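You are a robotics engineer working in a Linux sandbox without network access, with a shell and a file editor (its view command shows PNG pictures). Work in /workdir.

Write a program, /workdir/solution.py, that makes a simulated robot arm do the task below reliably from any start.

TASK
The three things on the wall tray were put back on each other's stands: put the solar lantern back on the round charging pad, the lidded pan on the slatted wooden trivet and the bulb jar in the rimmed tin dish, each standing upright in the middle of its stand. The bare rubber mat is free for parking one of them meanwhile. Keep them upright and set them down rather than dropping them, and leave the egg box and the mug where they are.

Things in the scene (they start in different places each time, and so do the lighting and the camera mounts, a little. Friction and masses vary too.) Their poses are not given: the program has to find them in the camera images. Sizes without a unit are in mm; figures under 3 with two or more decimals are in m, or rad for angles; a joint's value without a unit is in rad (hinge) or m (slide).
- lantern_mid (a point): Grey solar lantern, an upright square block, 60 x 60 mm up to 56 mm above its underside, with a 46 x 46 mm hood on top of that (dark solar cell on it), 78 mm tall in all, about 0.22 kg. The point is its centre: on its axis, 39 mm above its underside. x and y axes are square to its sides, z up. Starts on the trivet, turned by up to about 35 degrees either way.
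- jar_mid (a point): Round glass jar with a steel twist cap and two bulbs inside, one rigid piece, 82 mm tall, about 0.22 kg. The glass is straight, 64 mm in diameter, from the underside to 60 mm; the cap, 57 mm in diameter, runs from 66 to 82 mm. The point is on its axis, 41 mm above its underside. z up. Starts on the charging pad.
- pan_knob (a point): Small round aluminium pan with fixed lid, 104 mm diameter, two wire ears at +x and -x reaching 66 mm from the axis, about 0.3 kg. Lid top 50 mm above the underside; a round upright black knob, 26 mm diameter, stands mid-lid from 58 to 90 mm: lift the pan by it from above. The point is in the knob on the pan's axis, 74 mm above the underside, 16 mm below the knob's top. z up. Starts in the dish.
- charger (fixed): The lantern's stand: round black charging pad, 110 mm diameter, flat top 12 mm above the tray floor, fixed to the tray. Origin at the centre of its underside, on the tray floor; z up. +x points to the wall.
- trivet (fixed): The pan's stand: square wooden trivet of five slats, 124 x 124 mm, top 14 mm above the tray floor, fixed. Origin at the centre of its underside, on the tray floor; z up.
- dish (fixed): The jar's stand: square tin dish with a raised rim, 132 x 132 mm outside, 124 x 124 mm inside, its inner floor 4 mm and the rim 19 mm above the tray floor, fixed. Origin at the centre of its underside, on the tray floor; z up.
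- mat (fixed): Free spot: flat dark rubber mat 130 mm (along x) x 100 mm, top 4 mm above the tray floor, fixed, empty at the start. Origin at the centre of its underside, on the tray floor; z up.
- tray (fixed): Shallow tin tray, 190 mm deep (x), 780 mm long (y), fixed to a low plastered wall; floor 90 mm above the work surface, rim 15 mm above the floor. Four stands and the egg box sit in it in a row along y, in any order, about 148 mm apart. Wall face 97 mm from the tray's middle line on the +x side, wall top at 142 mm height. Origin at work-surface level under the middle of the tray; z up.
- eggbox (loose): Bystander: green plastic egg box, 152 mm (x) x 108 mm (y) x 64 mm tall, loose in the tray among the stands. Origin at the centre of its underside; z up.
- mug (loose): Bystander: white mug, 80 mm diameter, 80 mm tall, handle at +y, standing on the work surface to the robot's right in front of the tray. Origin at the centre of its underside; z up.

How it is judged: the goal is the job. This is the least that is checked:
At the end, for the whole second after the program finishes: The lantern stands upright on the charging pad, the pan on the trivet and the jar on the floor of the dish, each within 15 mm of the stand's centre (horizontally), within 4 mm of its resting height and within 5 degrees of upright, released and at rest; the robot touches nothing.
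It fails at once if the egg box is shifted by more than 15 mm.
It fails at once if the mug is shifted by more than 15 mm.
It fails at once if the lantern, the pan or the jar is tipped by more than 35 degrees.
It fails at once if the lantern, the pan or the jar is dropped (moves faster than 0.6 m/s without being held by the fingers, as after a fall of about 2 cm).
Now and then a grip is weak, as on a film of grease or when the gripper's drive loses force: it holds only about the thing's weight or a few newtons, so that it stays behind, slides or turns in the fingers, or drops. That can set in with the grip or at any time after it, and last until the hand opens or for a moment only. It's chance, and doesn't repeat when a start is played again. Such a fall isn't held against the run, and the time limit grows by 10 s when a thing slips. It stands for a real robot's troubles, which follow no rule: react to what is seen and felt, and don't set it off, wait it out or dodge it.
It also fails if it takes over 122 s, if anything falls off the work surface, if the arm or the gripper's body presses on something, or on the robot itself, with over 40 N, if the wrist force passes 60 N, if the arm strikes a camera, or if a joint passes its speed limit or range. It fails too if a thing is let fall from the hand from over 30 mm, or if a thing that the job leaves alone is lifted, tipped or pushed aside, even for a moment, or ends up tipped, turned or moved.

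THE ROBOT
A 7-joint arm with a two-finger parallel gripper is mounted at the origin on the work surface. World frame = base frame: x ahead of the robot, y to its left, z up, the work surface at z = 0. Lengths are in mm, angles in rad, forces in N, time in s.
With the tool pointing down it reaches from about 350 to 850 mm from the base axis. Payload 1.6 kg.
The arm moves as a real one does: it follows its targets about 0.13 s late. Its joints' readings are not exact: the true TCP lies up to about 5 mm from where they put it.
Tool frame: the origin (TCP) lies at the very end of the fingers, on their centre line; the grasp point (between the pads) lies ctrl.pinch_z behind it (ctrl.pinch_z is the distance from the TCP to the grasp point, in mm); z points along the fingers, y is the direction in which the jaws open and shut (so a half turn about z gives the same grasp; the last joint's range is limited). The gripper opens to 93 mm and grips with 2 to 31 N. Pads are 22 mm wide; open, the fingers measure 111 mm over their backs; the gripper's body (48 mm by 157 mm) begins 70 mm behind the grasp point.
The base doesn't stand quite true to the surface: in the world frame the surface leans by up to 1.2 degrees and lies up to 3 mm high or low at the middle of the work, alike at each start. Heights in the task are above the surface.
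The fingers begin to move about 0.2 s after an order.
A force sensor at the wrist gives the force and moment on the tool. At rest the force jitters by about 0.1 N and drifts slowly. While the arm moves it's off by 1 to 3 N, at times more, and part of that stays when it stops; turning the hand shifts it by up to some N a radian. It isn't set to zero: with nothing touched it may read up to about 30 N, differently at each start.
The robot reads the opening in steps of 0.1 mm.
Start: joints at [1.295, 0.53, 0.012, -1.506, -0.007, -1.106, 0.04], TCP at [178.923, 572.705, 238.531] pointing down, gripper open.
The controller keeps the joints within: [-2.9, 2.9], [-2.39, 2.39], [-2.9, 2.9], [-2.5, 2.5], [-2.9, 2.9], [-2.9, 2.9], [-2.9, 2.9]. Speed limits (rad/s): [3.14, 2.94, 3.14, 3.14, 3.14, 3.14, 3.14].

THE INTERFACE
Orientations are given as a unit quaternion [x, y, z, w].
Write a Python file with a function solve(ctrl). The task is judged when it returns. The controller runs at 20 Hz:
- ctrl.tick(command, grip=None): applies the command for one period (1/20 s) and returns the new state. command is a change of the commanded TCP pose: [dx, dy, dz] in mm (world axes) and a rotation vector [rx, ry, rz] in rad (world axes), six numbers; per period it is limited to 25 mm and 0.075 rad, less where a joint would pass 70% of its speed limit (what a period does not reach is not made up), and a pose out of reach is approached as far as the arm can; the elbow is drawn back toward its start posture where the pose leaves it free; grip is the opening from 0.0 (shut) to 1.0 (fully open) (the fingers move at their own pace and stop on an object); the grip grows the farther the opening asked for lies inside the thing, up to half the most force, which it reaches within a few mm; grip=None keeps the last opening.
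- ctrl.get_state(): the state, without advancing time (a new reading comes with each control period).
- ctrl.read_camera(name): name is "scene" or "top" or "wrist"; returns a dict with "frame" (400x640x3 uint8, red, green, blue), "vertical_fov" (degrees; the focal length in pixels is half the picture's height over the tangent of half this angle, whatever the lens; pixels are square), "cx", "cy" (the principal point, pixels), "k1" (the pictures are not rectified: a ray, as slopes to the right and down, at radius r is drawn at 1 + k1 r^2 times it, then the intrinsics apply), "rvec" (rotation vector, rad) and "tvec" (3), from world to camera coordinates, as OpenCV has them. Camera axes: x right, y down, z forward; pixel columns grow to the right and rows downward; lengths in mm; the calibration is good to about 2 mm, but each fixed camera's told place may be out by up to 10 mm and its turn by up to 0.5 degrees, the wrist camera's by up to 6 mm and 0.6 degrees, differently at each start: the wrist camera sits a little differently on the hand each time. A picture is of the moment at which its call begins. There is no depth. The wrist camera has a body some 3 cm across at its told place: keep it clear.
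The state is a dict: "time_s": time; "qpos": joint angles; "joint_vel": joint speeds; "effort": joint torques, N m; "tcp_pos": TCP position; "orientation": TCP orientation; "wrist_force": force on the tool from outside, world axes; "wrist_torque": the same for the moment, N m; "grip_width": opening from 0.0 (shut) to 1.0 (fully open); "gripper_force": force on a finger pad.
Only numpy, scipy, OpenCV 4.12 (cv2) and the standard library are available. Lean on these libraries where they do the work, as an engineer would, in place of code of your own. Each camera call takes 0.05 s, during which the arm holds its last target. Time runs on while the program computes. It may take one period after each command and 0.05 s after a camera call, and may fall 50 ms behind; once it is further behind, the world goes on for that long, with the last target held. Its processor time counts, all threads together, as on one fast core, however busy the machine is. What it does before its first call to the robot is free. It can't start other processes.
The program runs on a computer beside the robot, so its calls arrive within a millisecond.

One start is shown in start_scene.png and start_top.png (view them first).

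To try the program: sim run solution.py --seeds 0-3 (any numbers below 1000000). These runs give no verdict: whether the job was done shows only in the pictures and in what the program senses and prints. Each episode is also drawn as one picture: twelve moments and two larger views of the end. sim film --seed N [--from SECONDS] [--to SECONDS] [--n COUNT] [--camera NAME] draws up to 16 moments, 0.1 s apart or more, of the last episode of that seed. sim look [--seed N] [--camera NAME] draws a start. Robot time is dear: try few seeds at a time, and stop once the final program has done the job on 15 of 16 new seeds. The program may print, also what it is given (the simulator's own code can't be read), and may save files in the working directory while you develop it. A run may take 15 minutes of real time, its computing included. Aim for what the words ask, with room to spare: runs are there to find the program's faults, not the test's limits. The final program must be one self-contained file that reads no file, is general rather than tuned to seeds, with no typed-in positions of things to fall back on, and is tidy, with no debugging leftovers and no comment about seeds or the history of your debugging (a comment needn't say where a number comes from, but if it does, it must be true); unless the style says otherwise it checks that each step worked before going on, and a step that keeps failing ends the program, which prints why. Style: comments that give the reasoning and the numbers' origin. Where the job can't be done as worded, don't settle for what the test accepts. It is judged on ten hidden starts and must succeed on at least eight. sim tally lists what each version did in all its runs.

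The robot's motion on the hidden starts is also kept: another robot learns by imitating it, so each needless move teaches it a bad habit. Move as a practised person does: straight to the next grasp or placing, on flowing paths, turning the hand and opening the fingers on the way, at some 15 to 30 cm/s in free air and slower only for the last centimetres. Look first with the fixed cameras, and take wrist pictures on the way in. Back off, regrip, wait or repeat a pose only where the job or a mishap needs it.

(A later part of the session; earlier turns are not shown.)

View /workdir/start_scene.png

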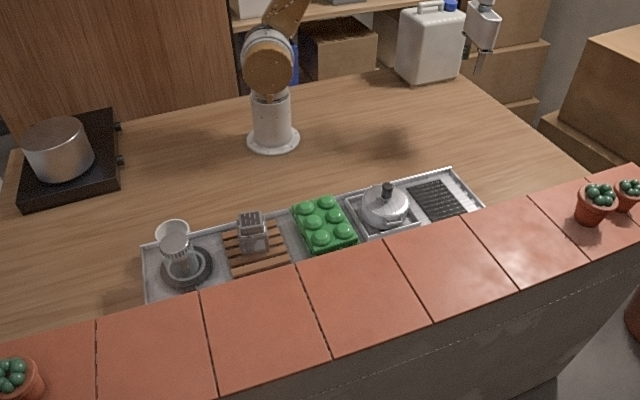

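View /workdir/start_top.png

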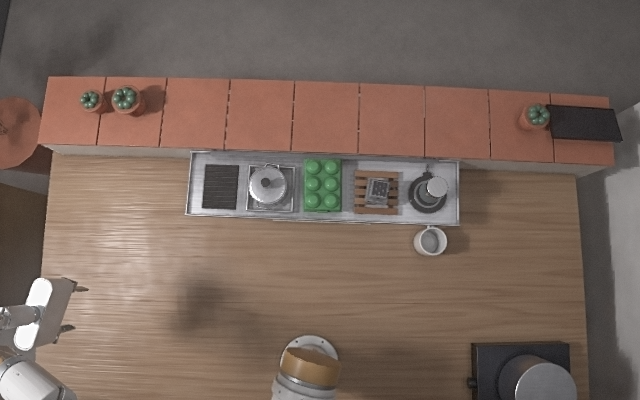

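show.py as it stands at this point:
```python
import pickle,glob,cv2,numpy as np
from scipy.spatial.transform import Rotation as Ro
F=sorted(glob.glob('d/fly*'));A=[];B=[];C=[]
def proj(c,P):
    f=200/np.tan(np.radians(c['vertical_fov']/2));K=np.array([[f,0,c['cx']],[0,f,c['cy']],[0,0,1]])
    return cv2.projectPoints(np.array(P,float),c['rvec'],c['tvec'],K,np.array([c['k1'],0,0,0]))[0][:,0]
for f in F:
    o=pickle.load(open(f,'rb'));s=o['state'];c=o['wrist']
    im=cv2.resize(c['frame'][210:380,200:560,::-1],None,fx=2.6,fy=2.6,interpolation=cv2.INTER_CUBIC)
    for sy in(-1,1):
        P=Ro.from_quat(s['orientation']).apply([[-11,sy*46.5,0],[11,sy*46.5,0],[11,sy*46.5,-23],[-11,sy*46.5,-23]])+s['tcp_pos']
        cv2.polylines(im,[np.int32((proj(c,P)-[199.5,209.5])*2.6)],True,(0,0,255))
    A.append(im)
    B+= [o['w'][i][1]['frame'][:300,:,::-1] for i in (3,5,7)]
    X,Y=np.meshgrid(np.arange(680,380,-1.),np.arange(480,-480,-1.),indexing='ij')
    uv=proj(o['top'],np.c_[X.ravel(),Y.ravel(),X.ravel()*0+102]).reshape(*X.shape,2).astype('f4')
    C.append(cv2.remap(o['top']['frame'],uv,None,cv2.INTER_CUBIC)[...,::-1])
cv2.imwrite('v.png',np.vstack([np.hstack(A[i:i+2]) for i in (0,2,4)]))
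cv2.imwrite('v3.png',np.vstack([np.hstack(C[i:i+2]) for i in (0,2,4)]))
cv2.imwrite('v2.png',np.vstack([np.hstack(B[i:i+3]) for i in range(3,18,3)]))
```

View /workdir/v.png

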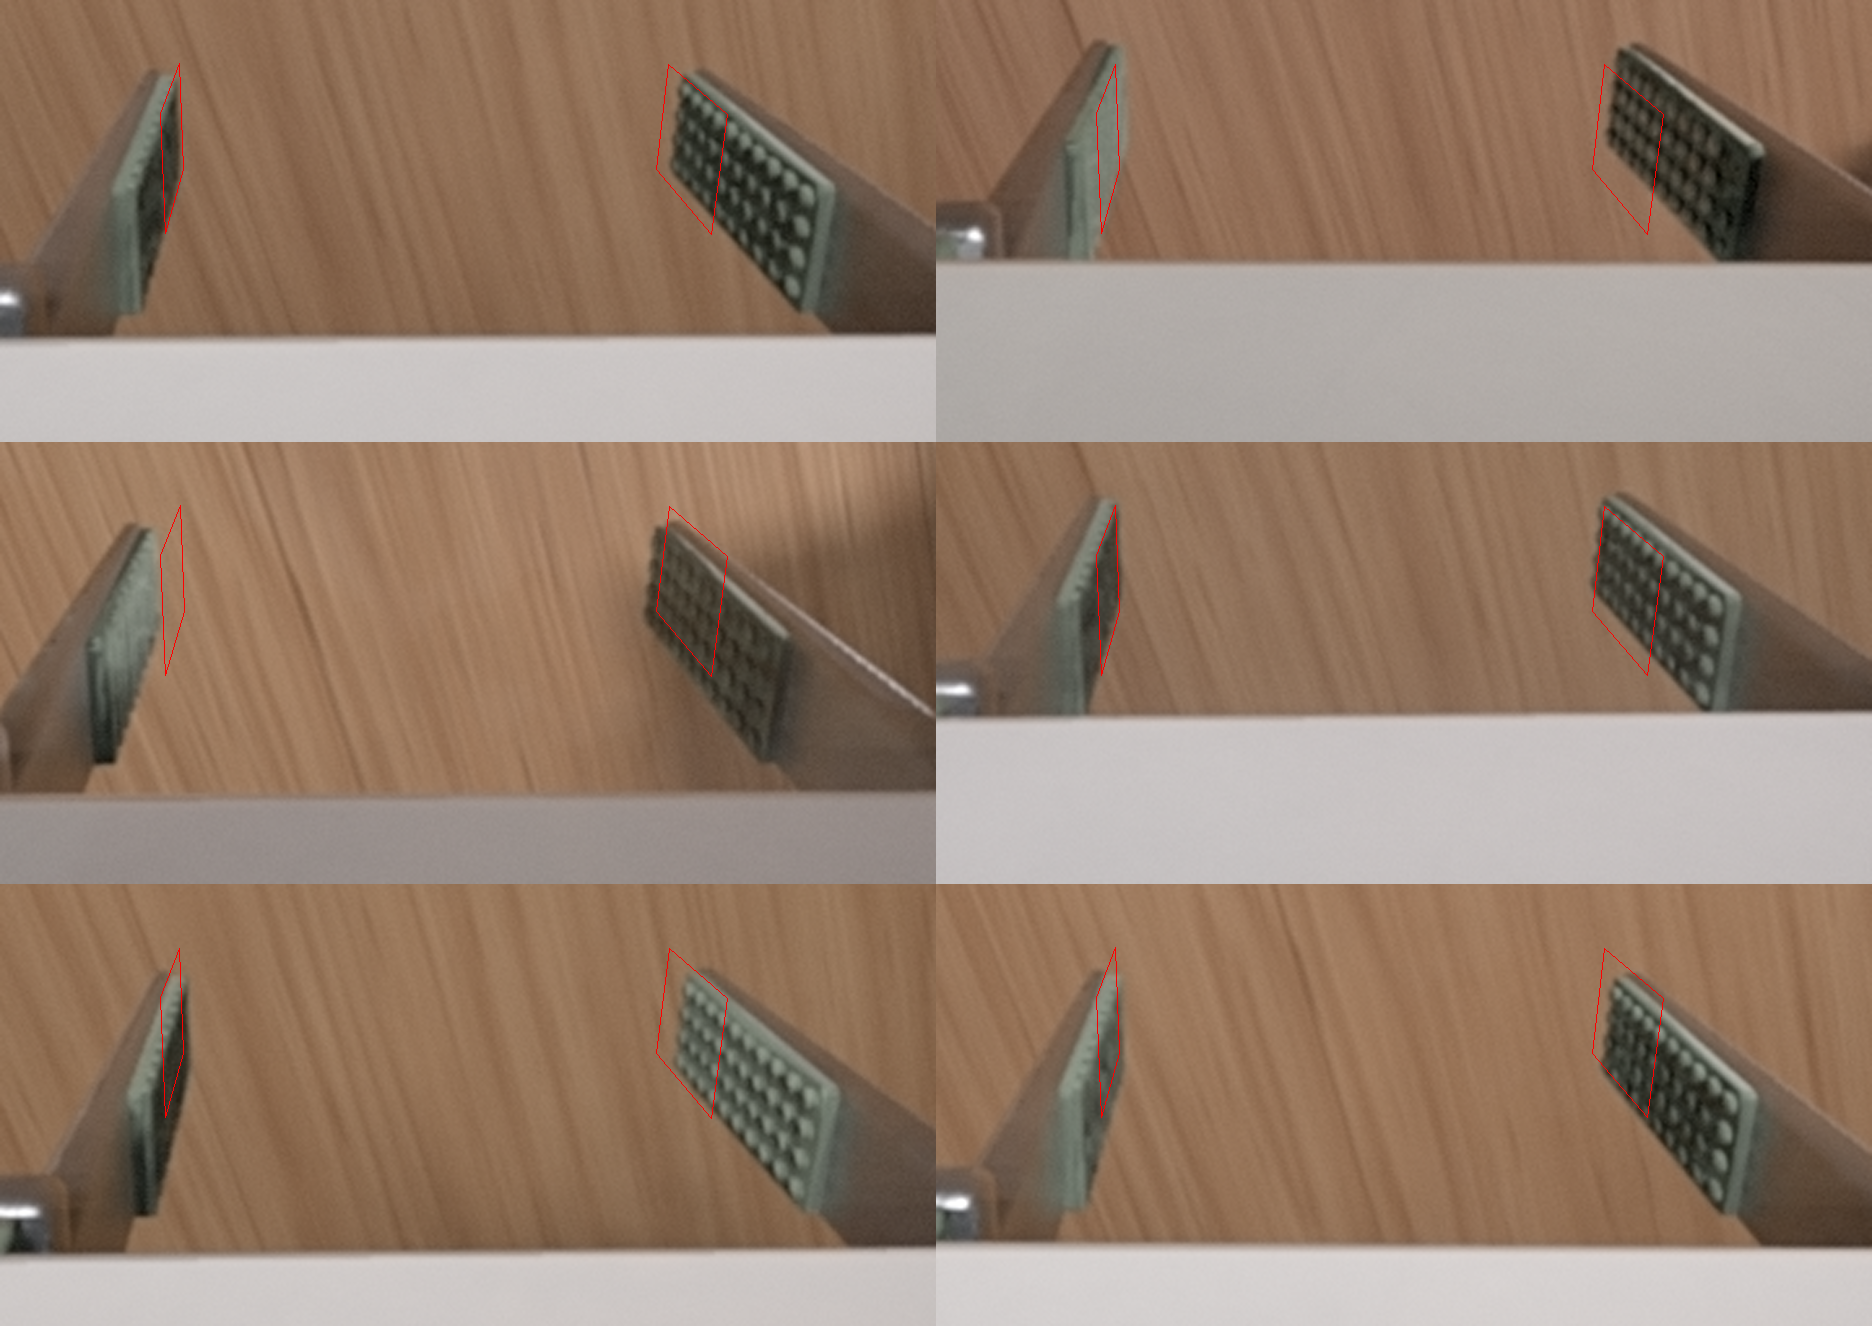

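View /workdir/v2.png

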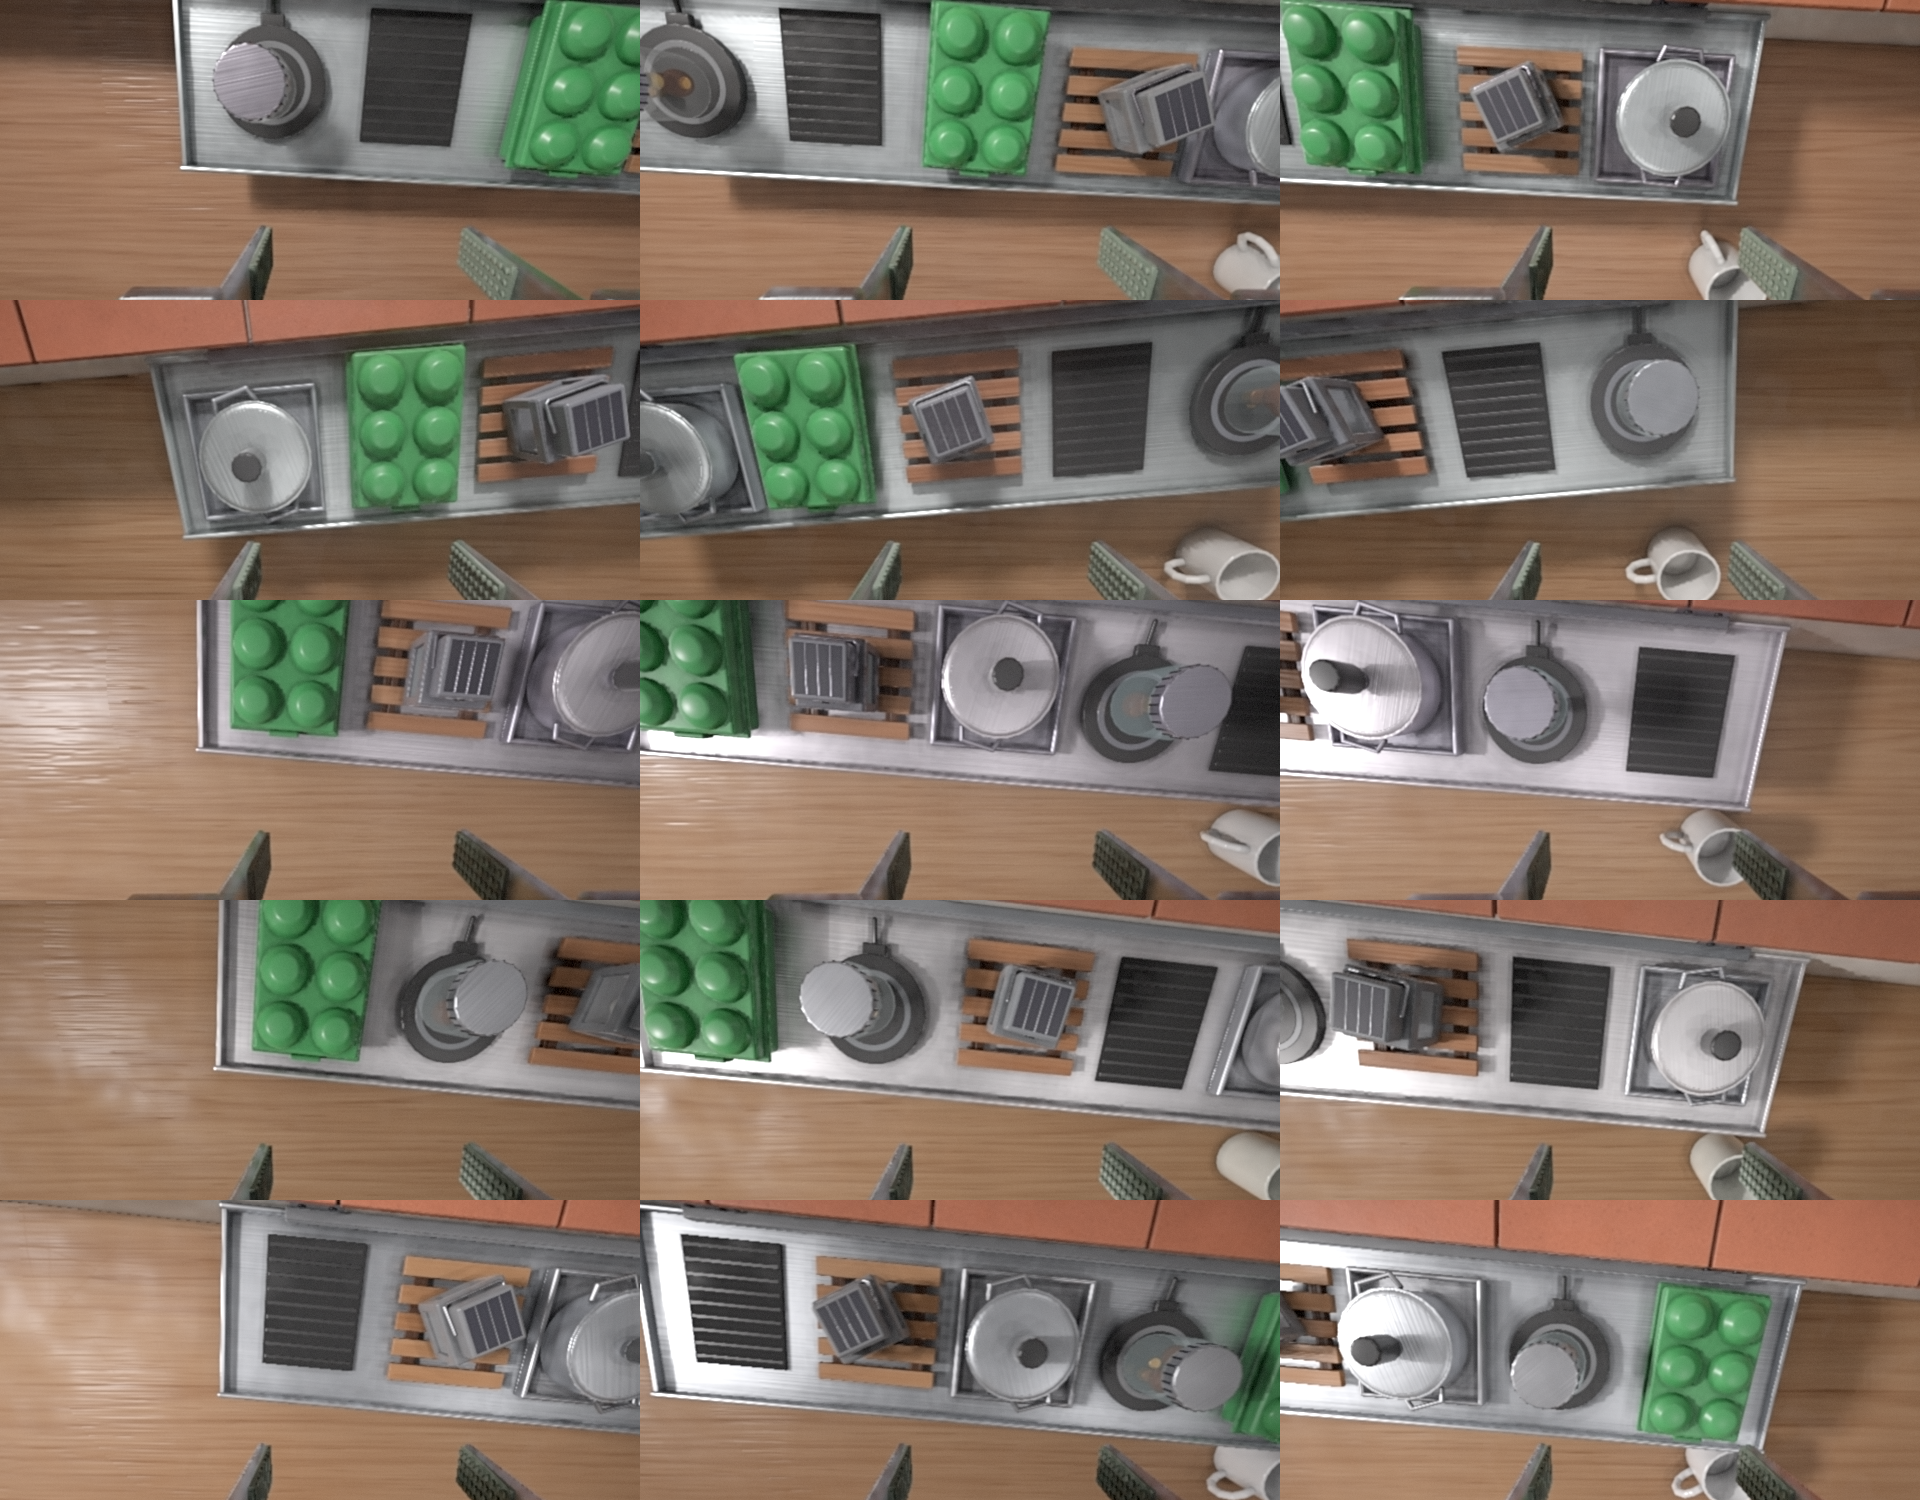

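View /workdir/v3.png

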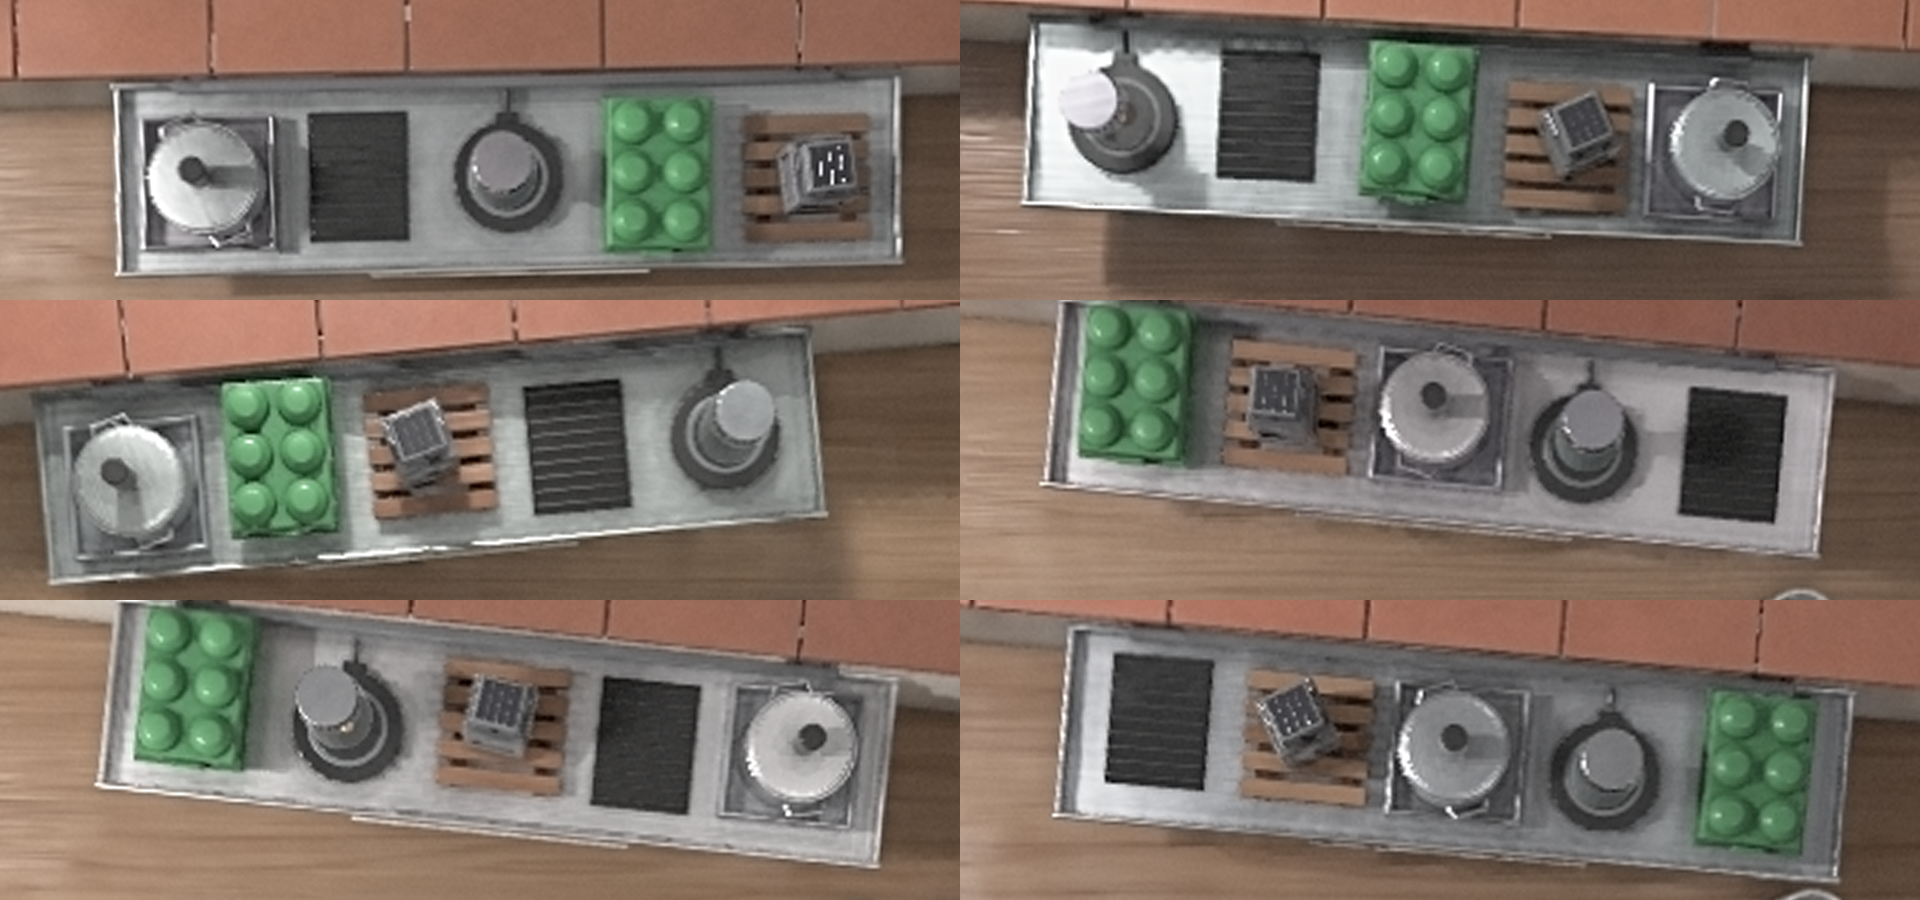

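```bash
cd /workdir; cat > show.py <<'E'
import pickle,glob,cv2,numpy as np
F=sorted(glob.glob('d/fly*'));O=[pickle.load(open(f,'rb')) for f in F]
def crop(k,i,x,y): return cv2.resize(O[k]['w'][i][1]['frame'][y-80:y+80,x-80:x+80,::-1],(480,480),interpolation=cv2.INTER_CUBIC)
A=[crop(0,9,390,205),crop(1,7,240,110),crop(2,5,315,115),crop(1,7,390,115),crop(2,7,370,100),crop(3,7,255,100),crop(2,3,255,150),crop(5,5,225,120)]
B=[]
for o in O:
    f=cv2.GaussianBlur(o['wrist']['frame'].astype('f4'),(0,0),.7)[215:345,220:540]
    w=(f[...,0]-f[...,1])/(f[...,0]+f[...,1]+10)
    B.append(cv2.applyColorMap(np.uint8(np.clip(cv2.resize(w,None,fx=2,fy=2)*1000+60,0,255)),cv2.COLORMAP_JET))
cv2.imwrite('v.png',np.vstack([np.hstack(A[:4]),np.hstack(A[4:]),np.hstack(B[:3]),np.hstack(B[3:])]))
E
python3 show.py
```

View /workdir/v.png

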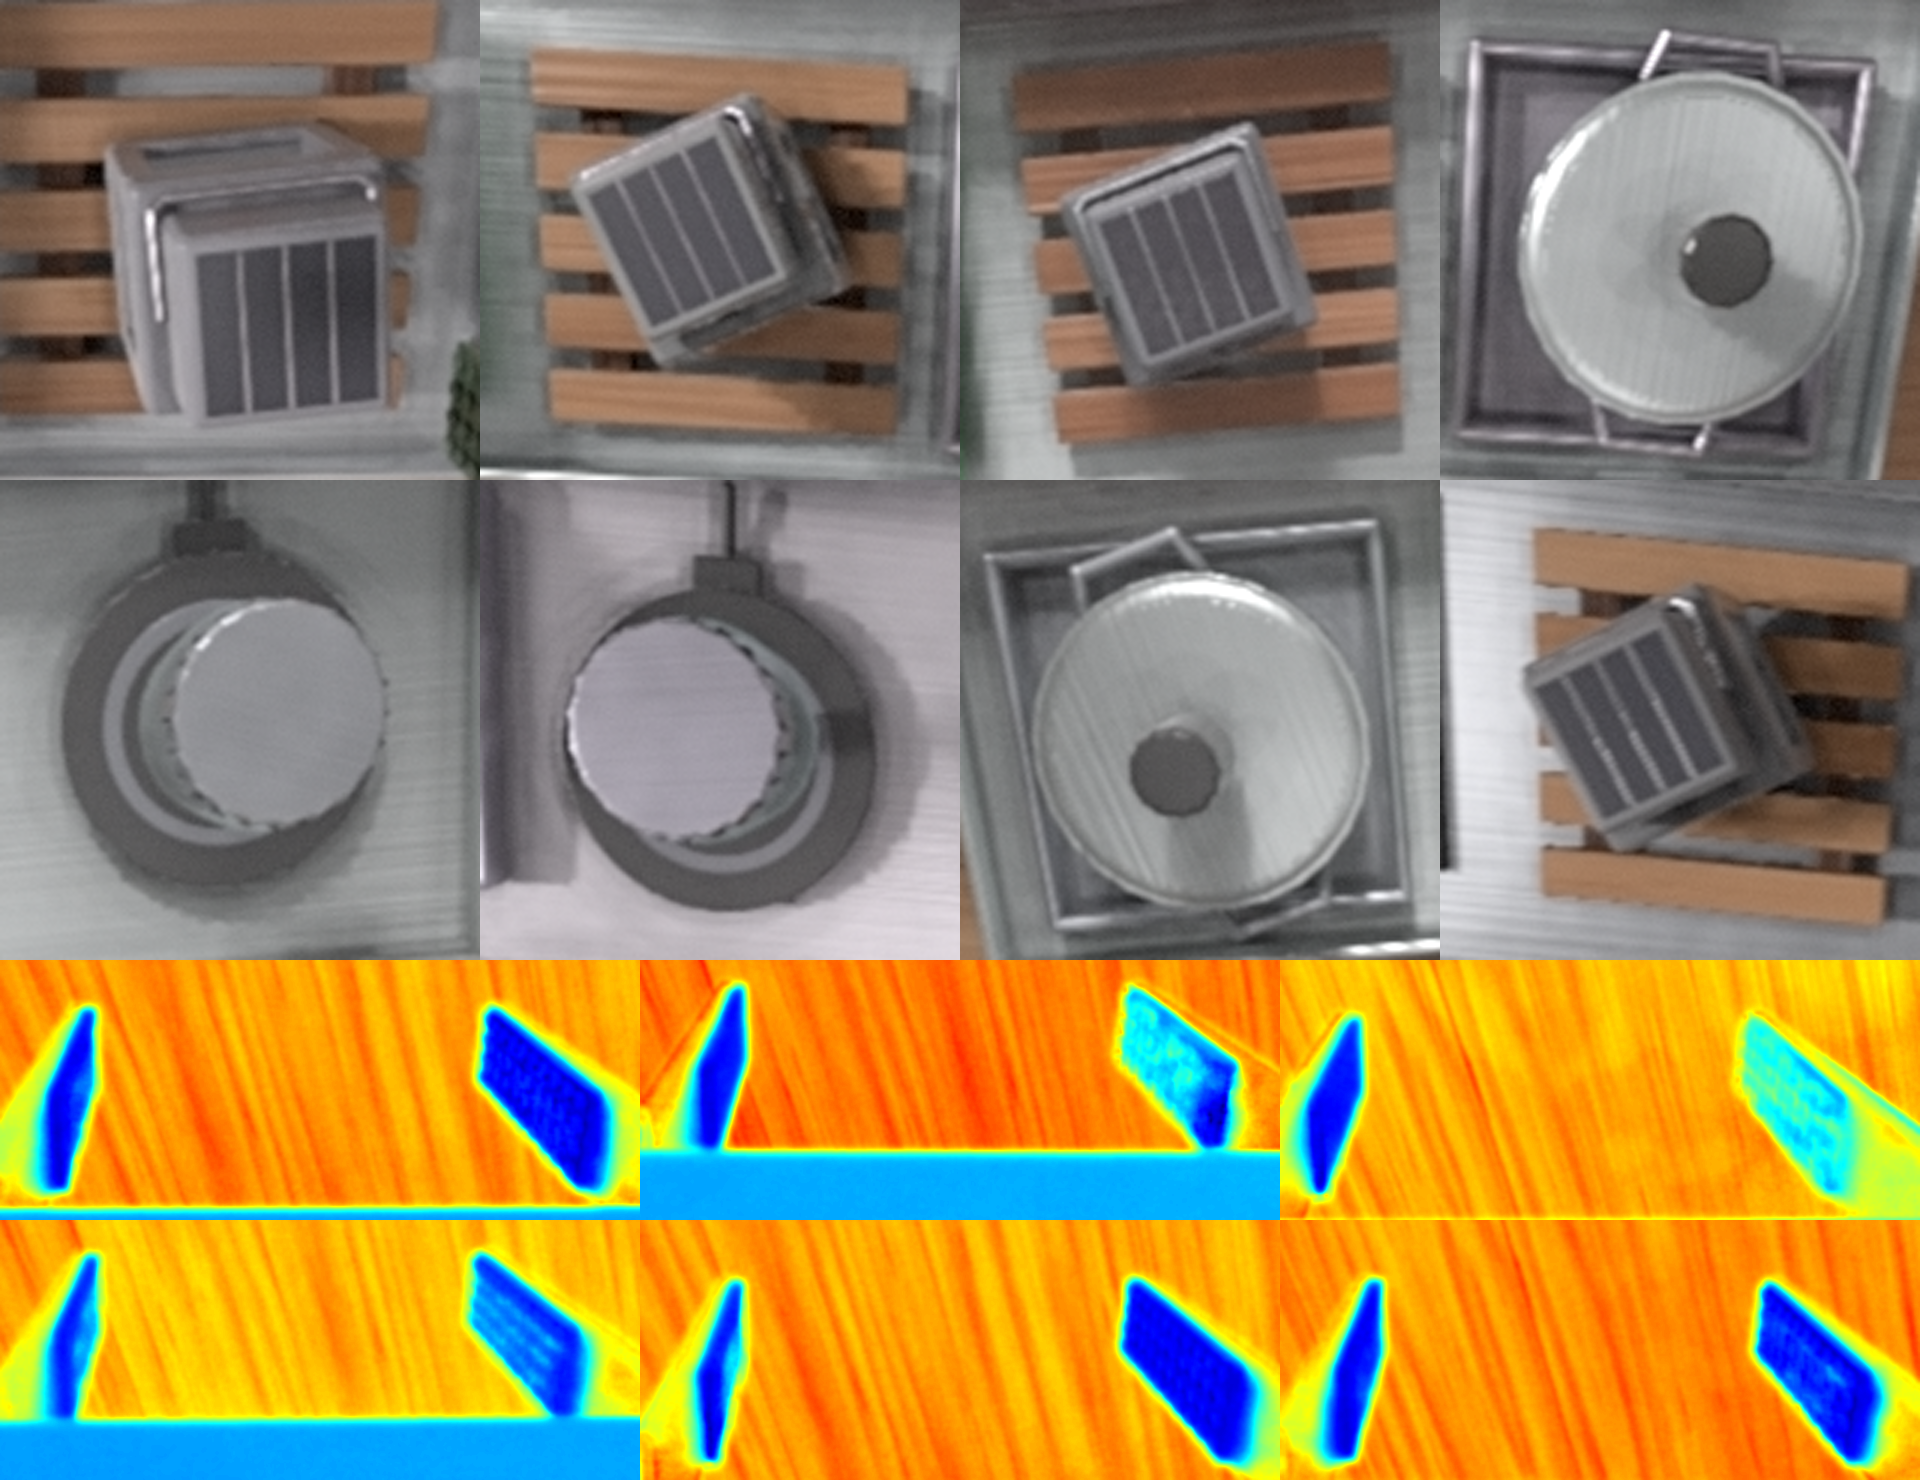

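```bash
cd /workdir; cat > vis.py <<'E'
"""Put the lantern, the pan and the jar back on their own stands.

The top camera gives the layout of the tray. Wrist pictures taken on the way to
each grasp refine it by matching the known outlines to image edges. One thing
is parked on the mat, which frees a stand for the next: four carries in all.
Lengths are in mm, angles in rad, forces in N, times in s.
"""
from collections import namedtuple

import cv2
import numpy as np
from scipy.optimize import least_squares, linear_sum_assignment
from scipy.spatial.transform import Rotation

cv2.setNumThreads(1)  # processor time counts over all threads

# ------------------------------------------------------------------ the scene
# Sizes are from the task text unless a comment says otherwise.
TRAY_FLOOR, TRAY_RIM, TRAY_SIZE, PITCH = 90.0, 15.0, (190.0, 780.0), 148.0
SEAT = {"charger": 12.0, "trivet": 14.0, "dish": 4.0, "mat": 4.0}
START = {"lantern": "trivet", "pan": "dish", "jar": "charger"}
HOME = {"lantern": "charger", "pan": "trivet", "jar": "dish"}
TALL = {"lantern": 78.0, "pan": 90.0, "jar": 82.0, "eggbox": 64.0}
OPENING = 93.0


class Failure(Exception):
    """A step that cannot be made to work; the text says why."""


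def disc(radius, *heights):
    turn = np.linspace(0, 2 * np.pi, 36, endpoint=False)
    return np.array([(radius * np.cos(a), radius * np.sin(a), z) for z in heights for a in turn])


def block(size_x, size_y, *heights):
    return np.array([(i * size_x / 2, j * size_y / 2, z)
                     for z in heights for i in (-1, 1) for j in (-1, 1)])


# An outline is the convex hull of some corners as a camera sees them. It shows
# in brightness (GREY) or in red against green (WARM); the inside is higher (+1)
# or lower (-1) than the outside, or either (0) where shiny metal is involved.
GREY, WARM = 0, 1
Outline = namedtuple("Outline", "corners channel inside weight")
BODY = {
    "lantern": np.vstack([block(60, 60, 0, 56), block(46, 46, 78)]),
    "pan": np.vstack([disc(52, 0, 48), disc(13, 90)]),
    "jar": np.vstack([disc(32, 0, 60), disc(28.5, 82)]),
    "eggbox": np.vstack([block(152, 108, 0, 40), block(130, 84, 64)]),
}
# The solar cell's 39 mm and the lid edge's 47 mm were measured in wrist pictures.
OUTLINES = {
    "mat": [Outline(block(130, 100, 0, 4), GREY, -1, 1)],
    "charger": [Outline(disc(55, 0, 12), GREY, -1, 1)],
    "trivet": [Outline(block(124, 124, 8, 14), WARM, 1, 1)],
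    "dish": [Outline(block(132, 132, 18), GREY, 0, 1), Outline(block(124, 124, 18), GREY, -1, 1)],
    "eggbox": [Outline(BODY["eggbox"], WARM, -1, 1)],
    "lantern": [Outline(block(39, 39, 78), GREY, -1, 2), Outline(BODY["lantern"], WARM, -1, 1),
                Outline(BODY["lantern"], GREY, 0, 0.5)],
    "pan": [Outline(disc(13, 58, 90), GREY, -1, 1), Outline(disc(52, 47), GREY, 0, 1)],
    "jar": [Outline(disc(28.5, 82), GREY, 1, 1), Outline(disc(28.5, 82), GREY, 0, 1),
            Outline(BODY["jar"], GREY, 0, 1)],
}


def about_z(yaw):
    return Rotation.from_euler("z", yaw).as_matrix()


def centred(reach, step):
    count = int(np.ceil(reach / step))
    return np.arange(-count, count + 1) * step


# --------------------------------------------------------------------- vision
class View:
    """A picture with its camera; `shift` corrects the camera's told place."""

    def __init__(self, shot, shift=(0.0, 0.0, 0.0)):
        self.frame = shot["frame"]
        self.turn = Rotation.from_rotvec(shot["rvec"]).as_matrix()
        self.eye = -self.turn.T @ np.asarray(shot["tvec"]) + shift
        self.focal = self.frame.shape[0] / 2 / np.tan(np.radians(shot["vertical_fov"]) / 2)
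        self.centre = np.array([shot["cx"], shot["cy"]])
        self.k1 = shot["k1"]
        self.edge_maps = {}

    def project(self, points):
        local = (points - self.eye) @ self.turn.T
        slope = local[..., :2] / np.maximum(local[..., 2:], 1.0)
        radius2 = np.minimum((slope ** 2).sum(-1, keepdims=True), 2.0)  # no folding back from outside
        return self.centre + self.focal * slope * (1 + self.k1 * radius2)

    def channel(self, which):
        """Both channels are ratios, so edges do not depend on the light's strength."""
        red, green, blue = cv2.split(self.frame.astype(np.float32))
        if which == GREY:
            return cv2.log(red + green + blue + 40)
        return 4 * (red - green) / (red + green + 10)

    def edges(self, which):
        """Gradient, softly capped at length one so that glints cannot outvote outlines."""
        if which not in self.edge_maps:
            smooth = cv2.GaussianBlur(self.channel(which), (0, 0), 0.8)
            gx, gy = (cv2.Sobel(smooth, cv2.CV_32F, i, 1 - i, scale=1 / 8) for i in (1, 0))
            length = cv2.sqrt(gx * gx + gy * gy + 0.06 ** 2)
            self.edge_maps[which] = cv2.merge([gx / length, gy / length])
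        return self.edge_maps[which]

    def clear_of(self, solids):
        """Mask of the pixels that none of the convex solids covers."""
        mask = np.ones(self.frame.shape[:2], np.uint8)
        for solid in solids:
            pixels = np.clip(self.project(solid), -5000, 5000).astype(np.int32)
            cv2.fillConvexPoly(mask, cv2.convexHull(pixels), 0)
        return mask


def sample(image, pixels, how=cv2.INTER_LINEAR):
    return cv2.remap(image, np.asarray(pixels, np.float32), None, how)


def trace(view, corners, count=48):
    """Evenly spaced points along an outline: in space, in pixels, and their inward normals."""
    pixels = view.project(corners)
    hull = cv2.convexHull(pixels.astype(np.float32), returnPoints=False).ravel()
    after = np.roll(hull, -1)
    sides = pixels[after] - pixels[hull]
    lengths = np.linalg.norm(sides, axis=1)
    ends = np.cumsum(lengths)
    along = (np.arange(count) + 0.5) / count * ends[-1]
    side = np.searchsorted(ends, along)
    left = ((ends[side] - along) / lengths[side])[:, None]
    points = corners[hull[side]] * left + corners[after[side]] * (1 - left)
    normals = sides[side][:, ::-1] * (-1, 1) / lengths[side, None]
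    return points, view.project(points), normals.astype(np.float32)


def agreement(view, outlines, place, turn, shifts, clear):
    """How well image edges follow the outlines (at most 1) for each shift, and the share in sight."""
    score, seen = np.zeros(len(shifts)), 0.0
    for outline in outlines:
        points, pixels, normals = trace(view, outline.corners @ turn.T + place)
        visible = sample(clear, pixels[None], cv2.INTER_NEAREST)[0]
        per_mm = view.project(points + np.eye(3)[:, None]) - pixels
        moved = pixels.ravel().astype(np.float32) + np.float32(shifts) @ np.float32(per_mm.reshape(3, -1))
        gradient = sample(view.edges(outline.channel), moved.reshape(len(shifts), -1, 2))
        across = gradient[..., 0] * normals[:, 0] + gradient[..., 1] * normals[:, 1]
        vote = across * (outline.inside * np.abs(across) if outline.inside else across)
        score += outline.weight * (vote @ visible.astype(np.float32)) / len(visible)
        seen += outline.weight * visible.mean()
    return score / max(seen, 1e-6), seen / sum(outline.weight for outline in outlines)


Match = namedtuple("Match", "place yaw score seen")


def match(view, outlines, place, yaw, reach, yaw_reach, clear):
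    """Best upright pose within `reach` and `yaw_reach` of a guess, coarse to fine."""
    best = Match(np.asarray(place, float), yaw, 0.0, 0.0)
    for span, step, yaws in ((reach, 1.5, centred(yaw_reach, 0.1)),
                             (1.5, 0.3, centred(min(yaw_reach, 0.05), 0.025))):
        x, y = np.meshgrid(centred(span, step), centred(span, step))
        shifts = np.c_[x.ravel(), y.ravel(), np.zeros(x.size)]
        found = []
        for angle in best.yaw + yaws:
            score, seen = agreement(view, outlines, best.place, about_z(angle), shifts, clear)
            found.append(Match(best.place + shifts[score.argmax()], angle, score.max(), seen))
        best = max(found, key=lambda m: m.score)
    return best


def find_tray(view):
    """Centre and yaw of the tray: a grey oblong amid brown wood and red tiles."""
    cell = 4.0
    x, y = np.meshgrid(np.arange(200, 950, cell), np.arange(-700, 700, cell), indexing="ij")
    plan = sample(view.channel(WARM), view.project(np.dstack([x, y, 0 * x + TRAY_FLOOR + TRAY_RIM])))
    grey = (plan < 0.2).astype(np.float32)
    u, v = np.meshgrid(centred(230, cell), centred(450, cell), indexing="ij")
    found = []
    for yaw in centred(0.26, 0.013):
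        outside = np.maximum(np.abs(u * np.cos(yaw) + v * np.sin(yaw)) - TRAY_SIZE[0] / 2,
                             np.abs(v * np.cos(yaw) - u * np.sin(yaw)) - TRAY_SIZE[1] / 2)
        band = np.clip(-outside / cell, -1, 1) * (np.abs(outside) < 24)
        fit = cv2.matchTemplate(grey, np.float32(band / band[band > 0].sum()), cv2.TM_CCORR)
        _, score, _, (col, row) = cv2.minMaxLoc(fit)
        at = row + u.shape[0] // 2, col + u.shape[1] // 2
        found.append((score, yaw, x[at], y[at]))
    score, yaw, *centre = max(found)
    if score < 0.5:
        raise Failure("the top camera does not show the tray")
    return np.array([*centre, TRAY_FLOOR]), yaw


def wrist_camera_shift(view, tcp, tool):
    """Error of the wrist camera's told place, in tool axes, from the open green pads.

    Whatever is then seen near the fingertips is right relative to them, even
    though the camera's small error of turn stays unknown.
    """
    warm = cv2.GaussianBlur(view.channel(WARM), (0, 0), 0.7)
    # The pads' visible shape, measured in wrist pictures.
    pads = [Outline(block(PADW, PADT, PADZ, -PADL) + (0, side * (PADY + PADT / 2), 0), WARM, -1, 1) for side in (-1, 1)]
    clear = view.clear_of([])
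    shift = np.zeros(3)
    for span, step in ((8, 1.0), (1, 0.2)):
        grid = np.stack(np.meshgrid(*[centred(span, step)] * 3), -1).reshape(-1, 3)
        score, _ = agreement(view, pads, tcp + tool @ shift, tool, grid @ tool.T, clear)
        shift = shift + grid[score.argmax()]
    return -shift, score.max()
PADW,PADT,PADZ,PADL,PADY=18,3,0,48,46.5
E
cat > t1.py <<'E'
import pickle,glob,time,vis
from vis import *
np.set_printoptions(precision=2,suppress=True,linewidth=200)
F=sorted(glob.glob('d/fly*'));O=[pickle.load(open(f,'rb')) for f in F]
V=[(View(o['wrist']),o['state']['tcp_pos'],Rotation.from_quat(o['state']['orientation']).as_matrix()) for o in O]
def ev(): return np.array([np.r_[wrist_camera_shift(*v)] for v in V])
for it in range(2):
  for k,vals in (('PADW',[16,17,18,19,20,21,22]),('PADL',[40,42,44,46,48,50,52]),('PADT',[2,3,4,5,6])):
    r=[]
    for x in vals: setattr(vis,k,x); r.append(ev()[:,3].mean())
    setattr(vis,k,vals[np.argmax(r)]); print(k,vals[np.argmax(r)],np.array(r))
E=ev();print(E,E.mean(0));A=[]
for (v,t,T),e in zip(V,E):
    im=cv2.resize(v.frame[210:350,220:540,::-1],None,fx=3,fy=3,interpolation=cv2.INTER_CUBIC)
    for s in(-1,1):
        for p in trace(v,(block(vis.PADW,vis.PADT,0,-vis.PADL)+(0,s*(46.5+vis.PADT/2),0)-e[:3])@T.T+t)[1]: cv2.circle(im,np.int32((p-[219.5,209.5])*3),1,(0,0,255),-1)
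    A.append(im)
cv2.imwrite('v.png',np.vstack([np.hstack(A[i:i+2]) for i in (0,2,4)]))
for o in O:
    t=time.time();print(find_tray(View(o['top'])),time.time()-t)
E
python3 t1.py
```

View /workdir/v.png

```text
PADW 18 [0.44 0.47 0.49 0.47 0.42 0.4  0.36]
PADL 42 [0.55 0.55 0.54 0.51 0.49 0.46 0.44]
PADT 3 [0.52 0.55 0.52 0.47 0.41]
PADW 18 [0.49 0.53 0.55 0.53 0.48 0.45 0.41]
PADL 42 [0.55 0.55 0.54 0.51 0.49 0.46 0.44]
PADT 3 [0.52 0.55 0.52 0.47 0.41]
[[-2.2  -0.2   7.4   0.61]
 [-5.6  -1.6  -0.6   0.55]
 [ 0.8   3.6   4.6   0.46]
 [-3.4  -0.    1.2   0.5 ]
 [ 1.2  -1.6   6.    0.57]
 [ 2.8  -0.8   4.4   0.61]] [-1.07 -0.1   3.83  0.55]
(array([504., -28.,  90.]), np.float64(0.013)) 0.07273507118225098
(array([548.,  24.,  90.]), np.float64(-0.052)) 0.07055306434631348
(array([524.,  52.,  90.]), np.float64(0.091)) 0.07143521308898926
(array([552.,   0.,  90.]), np.float64(-0.091)) 0.07114195823669434
(array([548., -16.,  90.]), np.float64(-0.104)) 0.06819486618041992
(array([528., -12.,  90.]), np.float64(-0.078)) 0.06716442108154297
```

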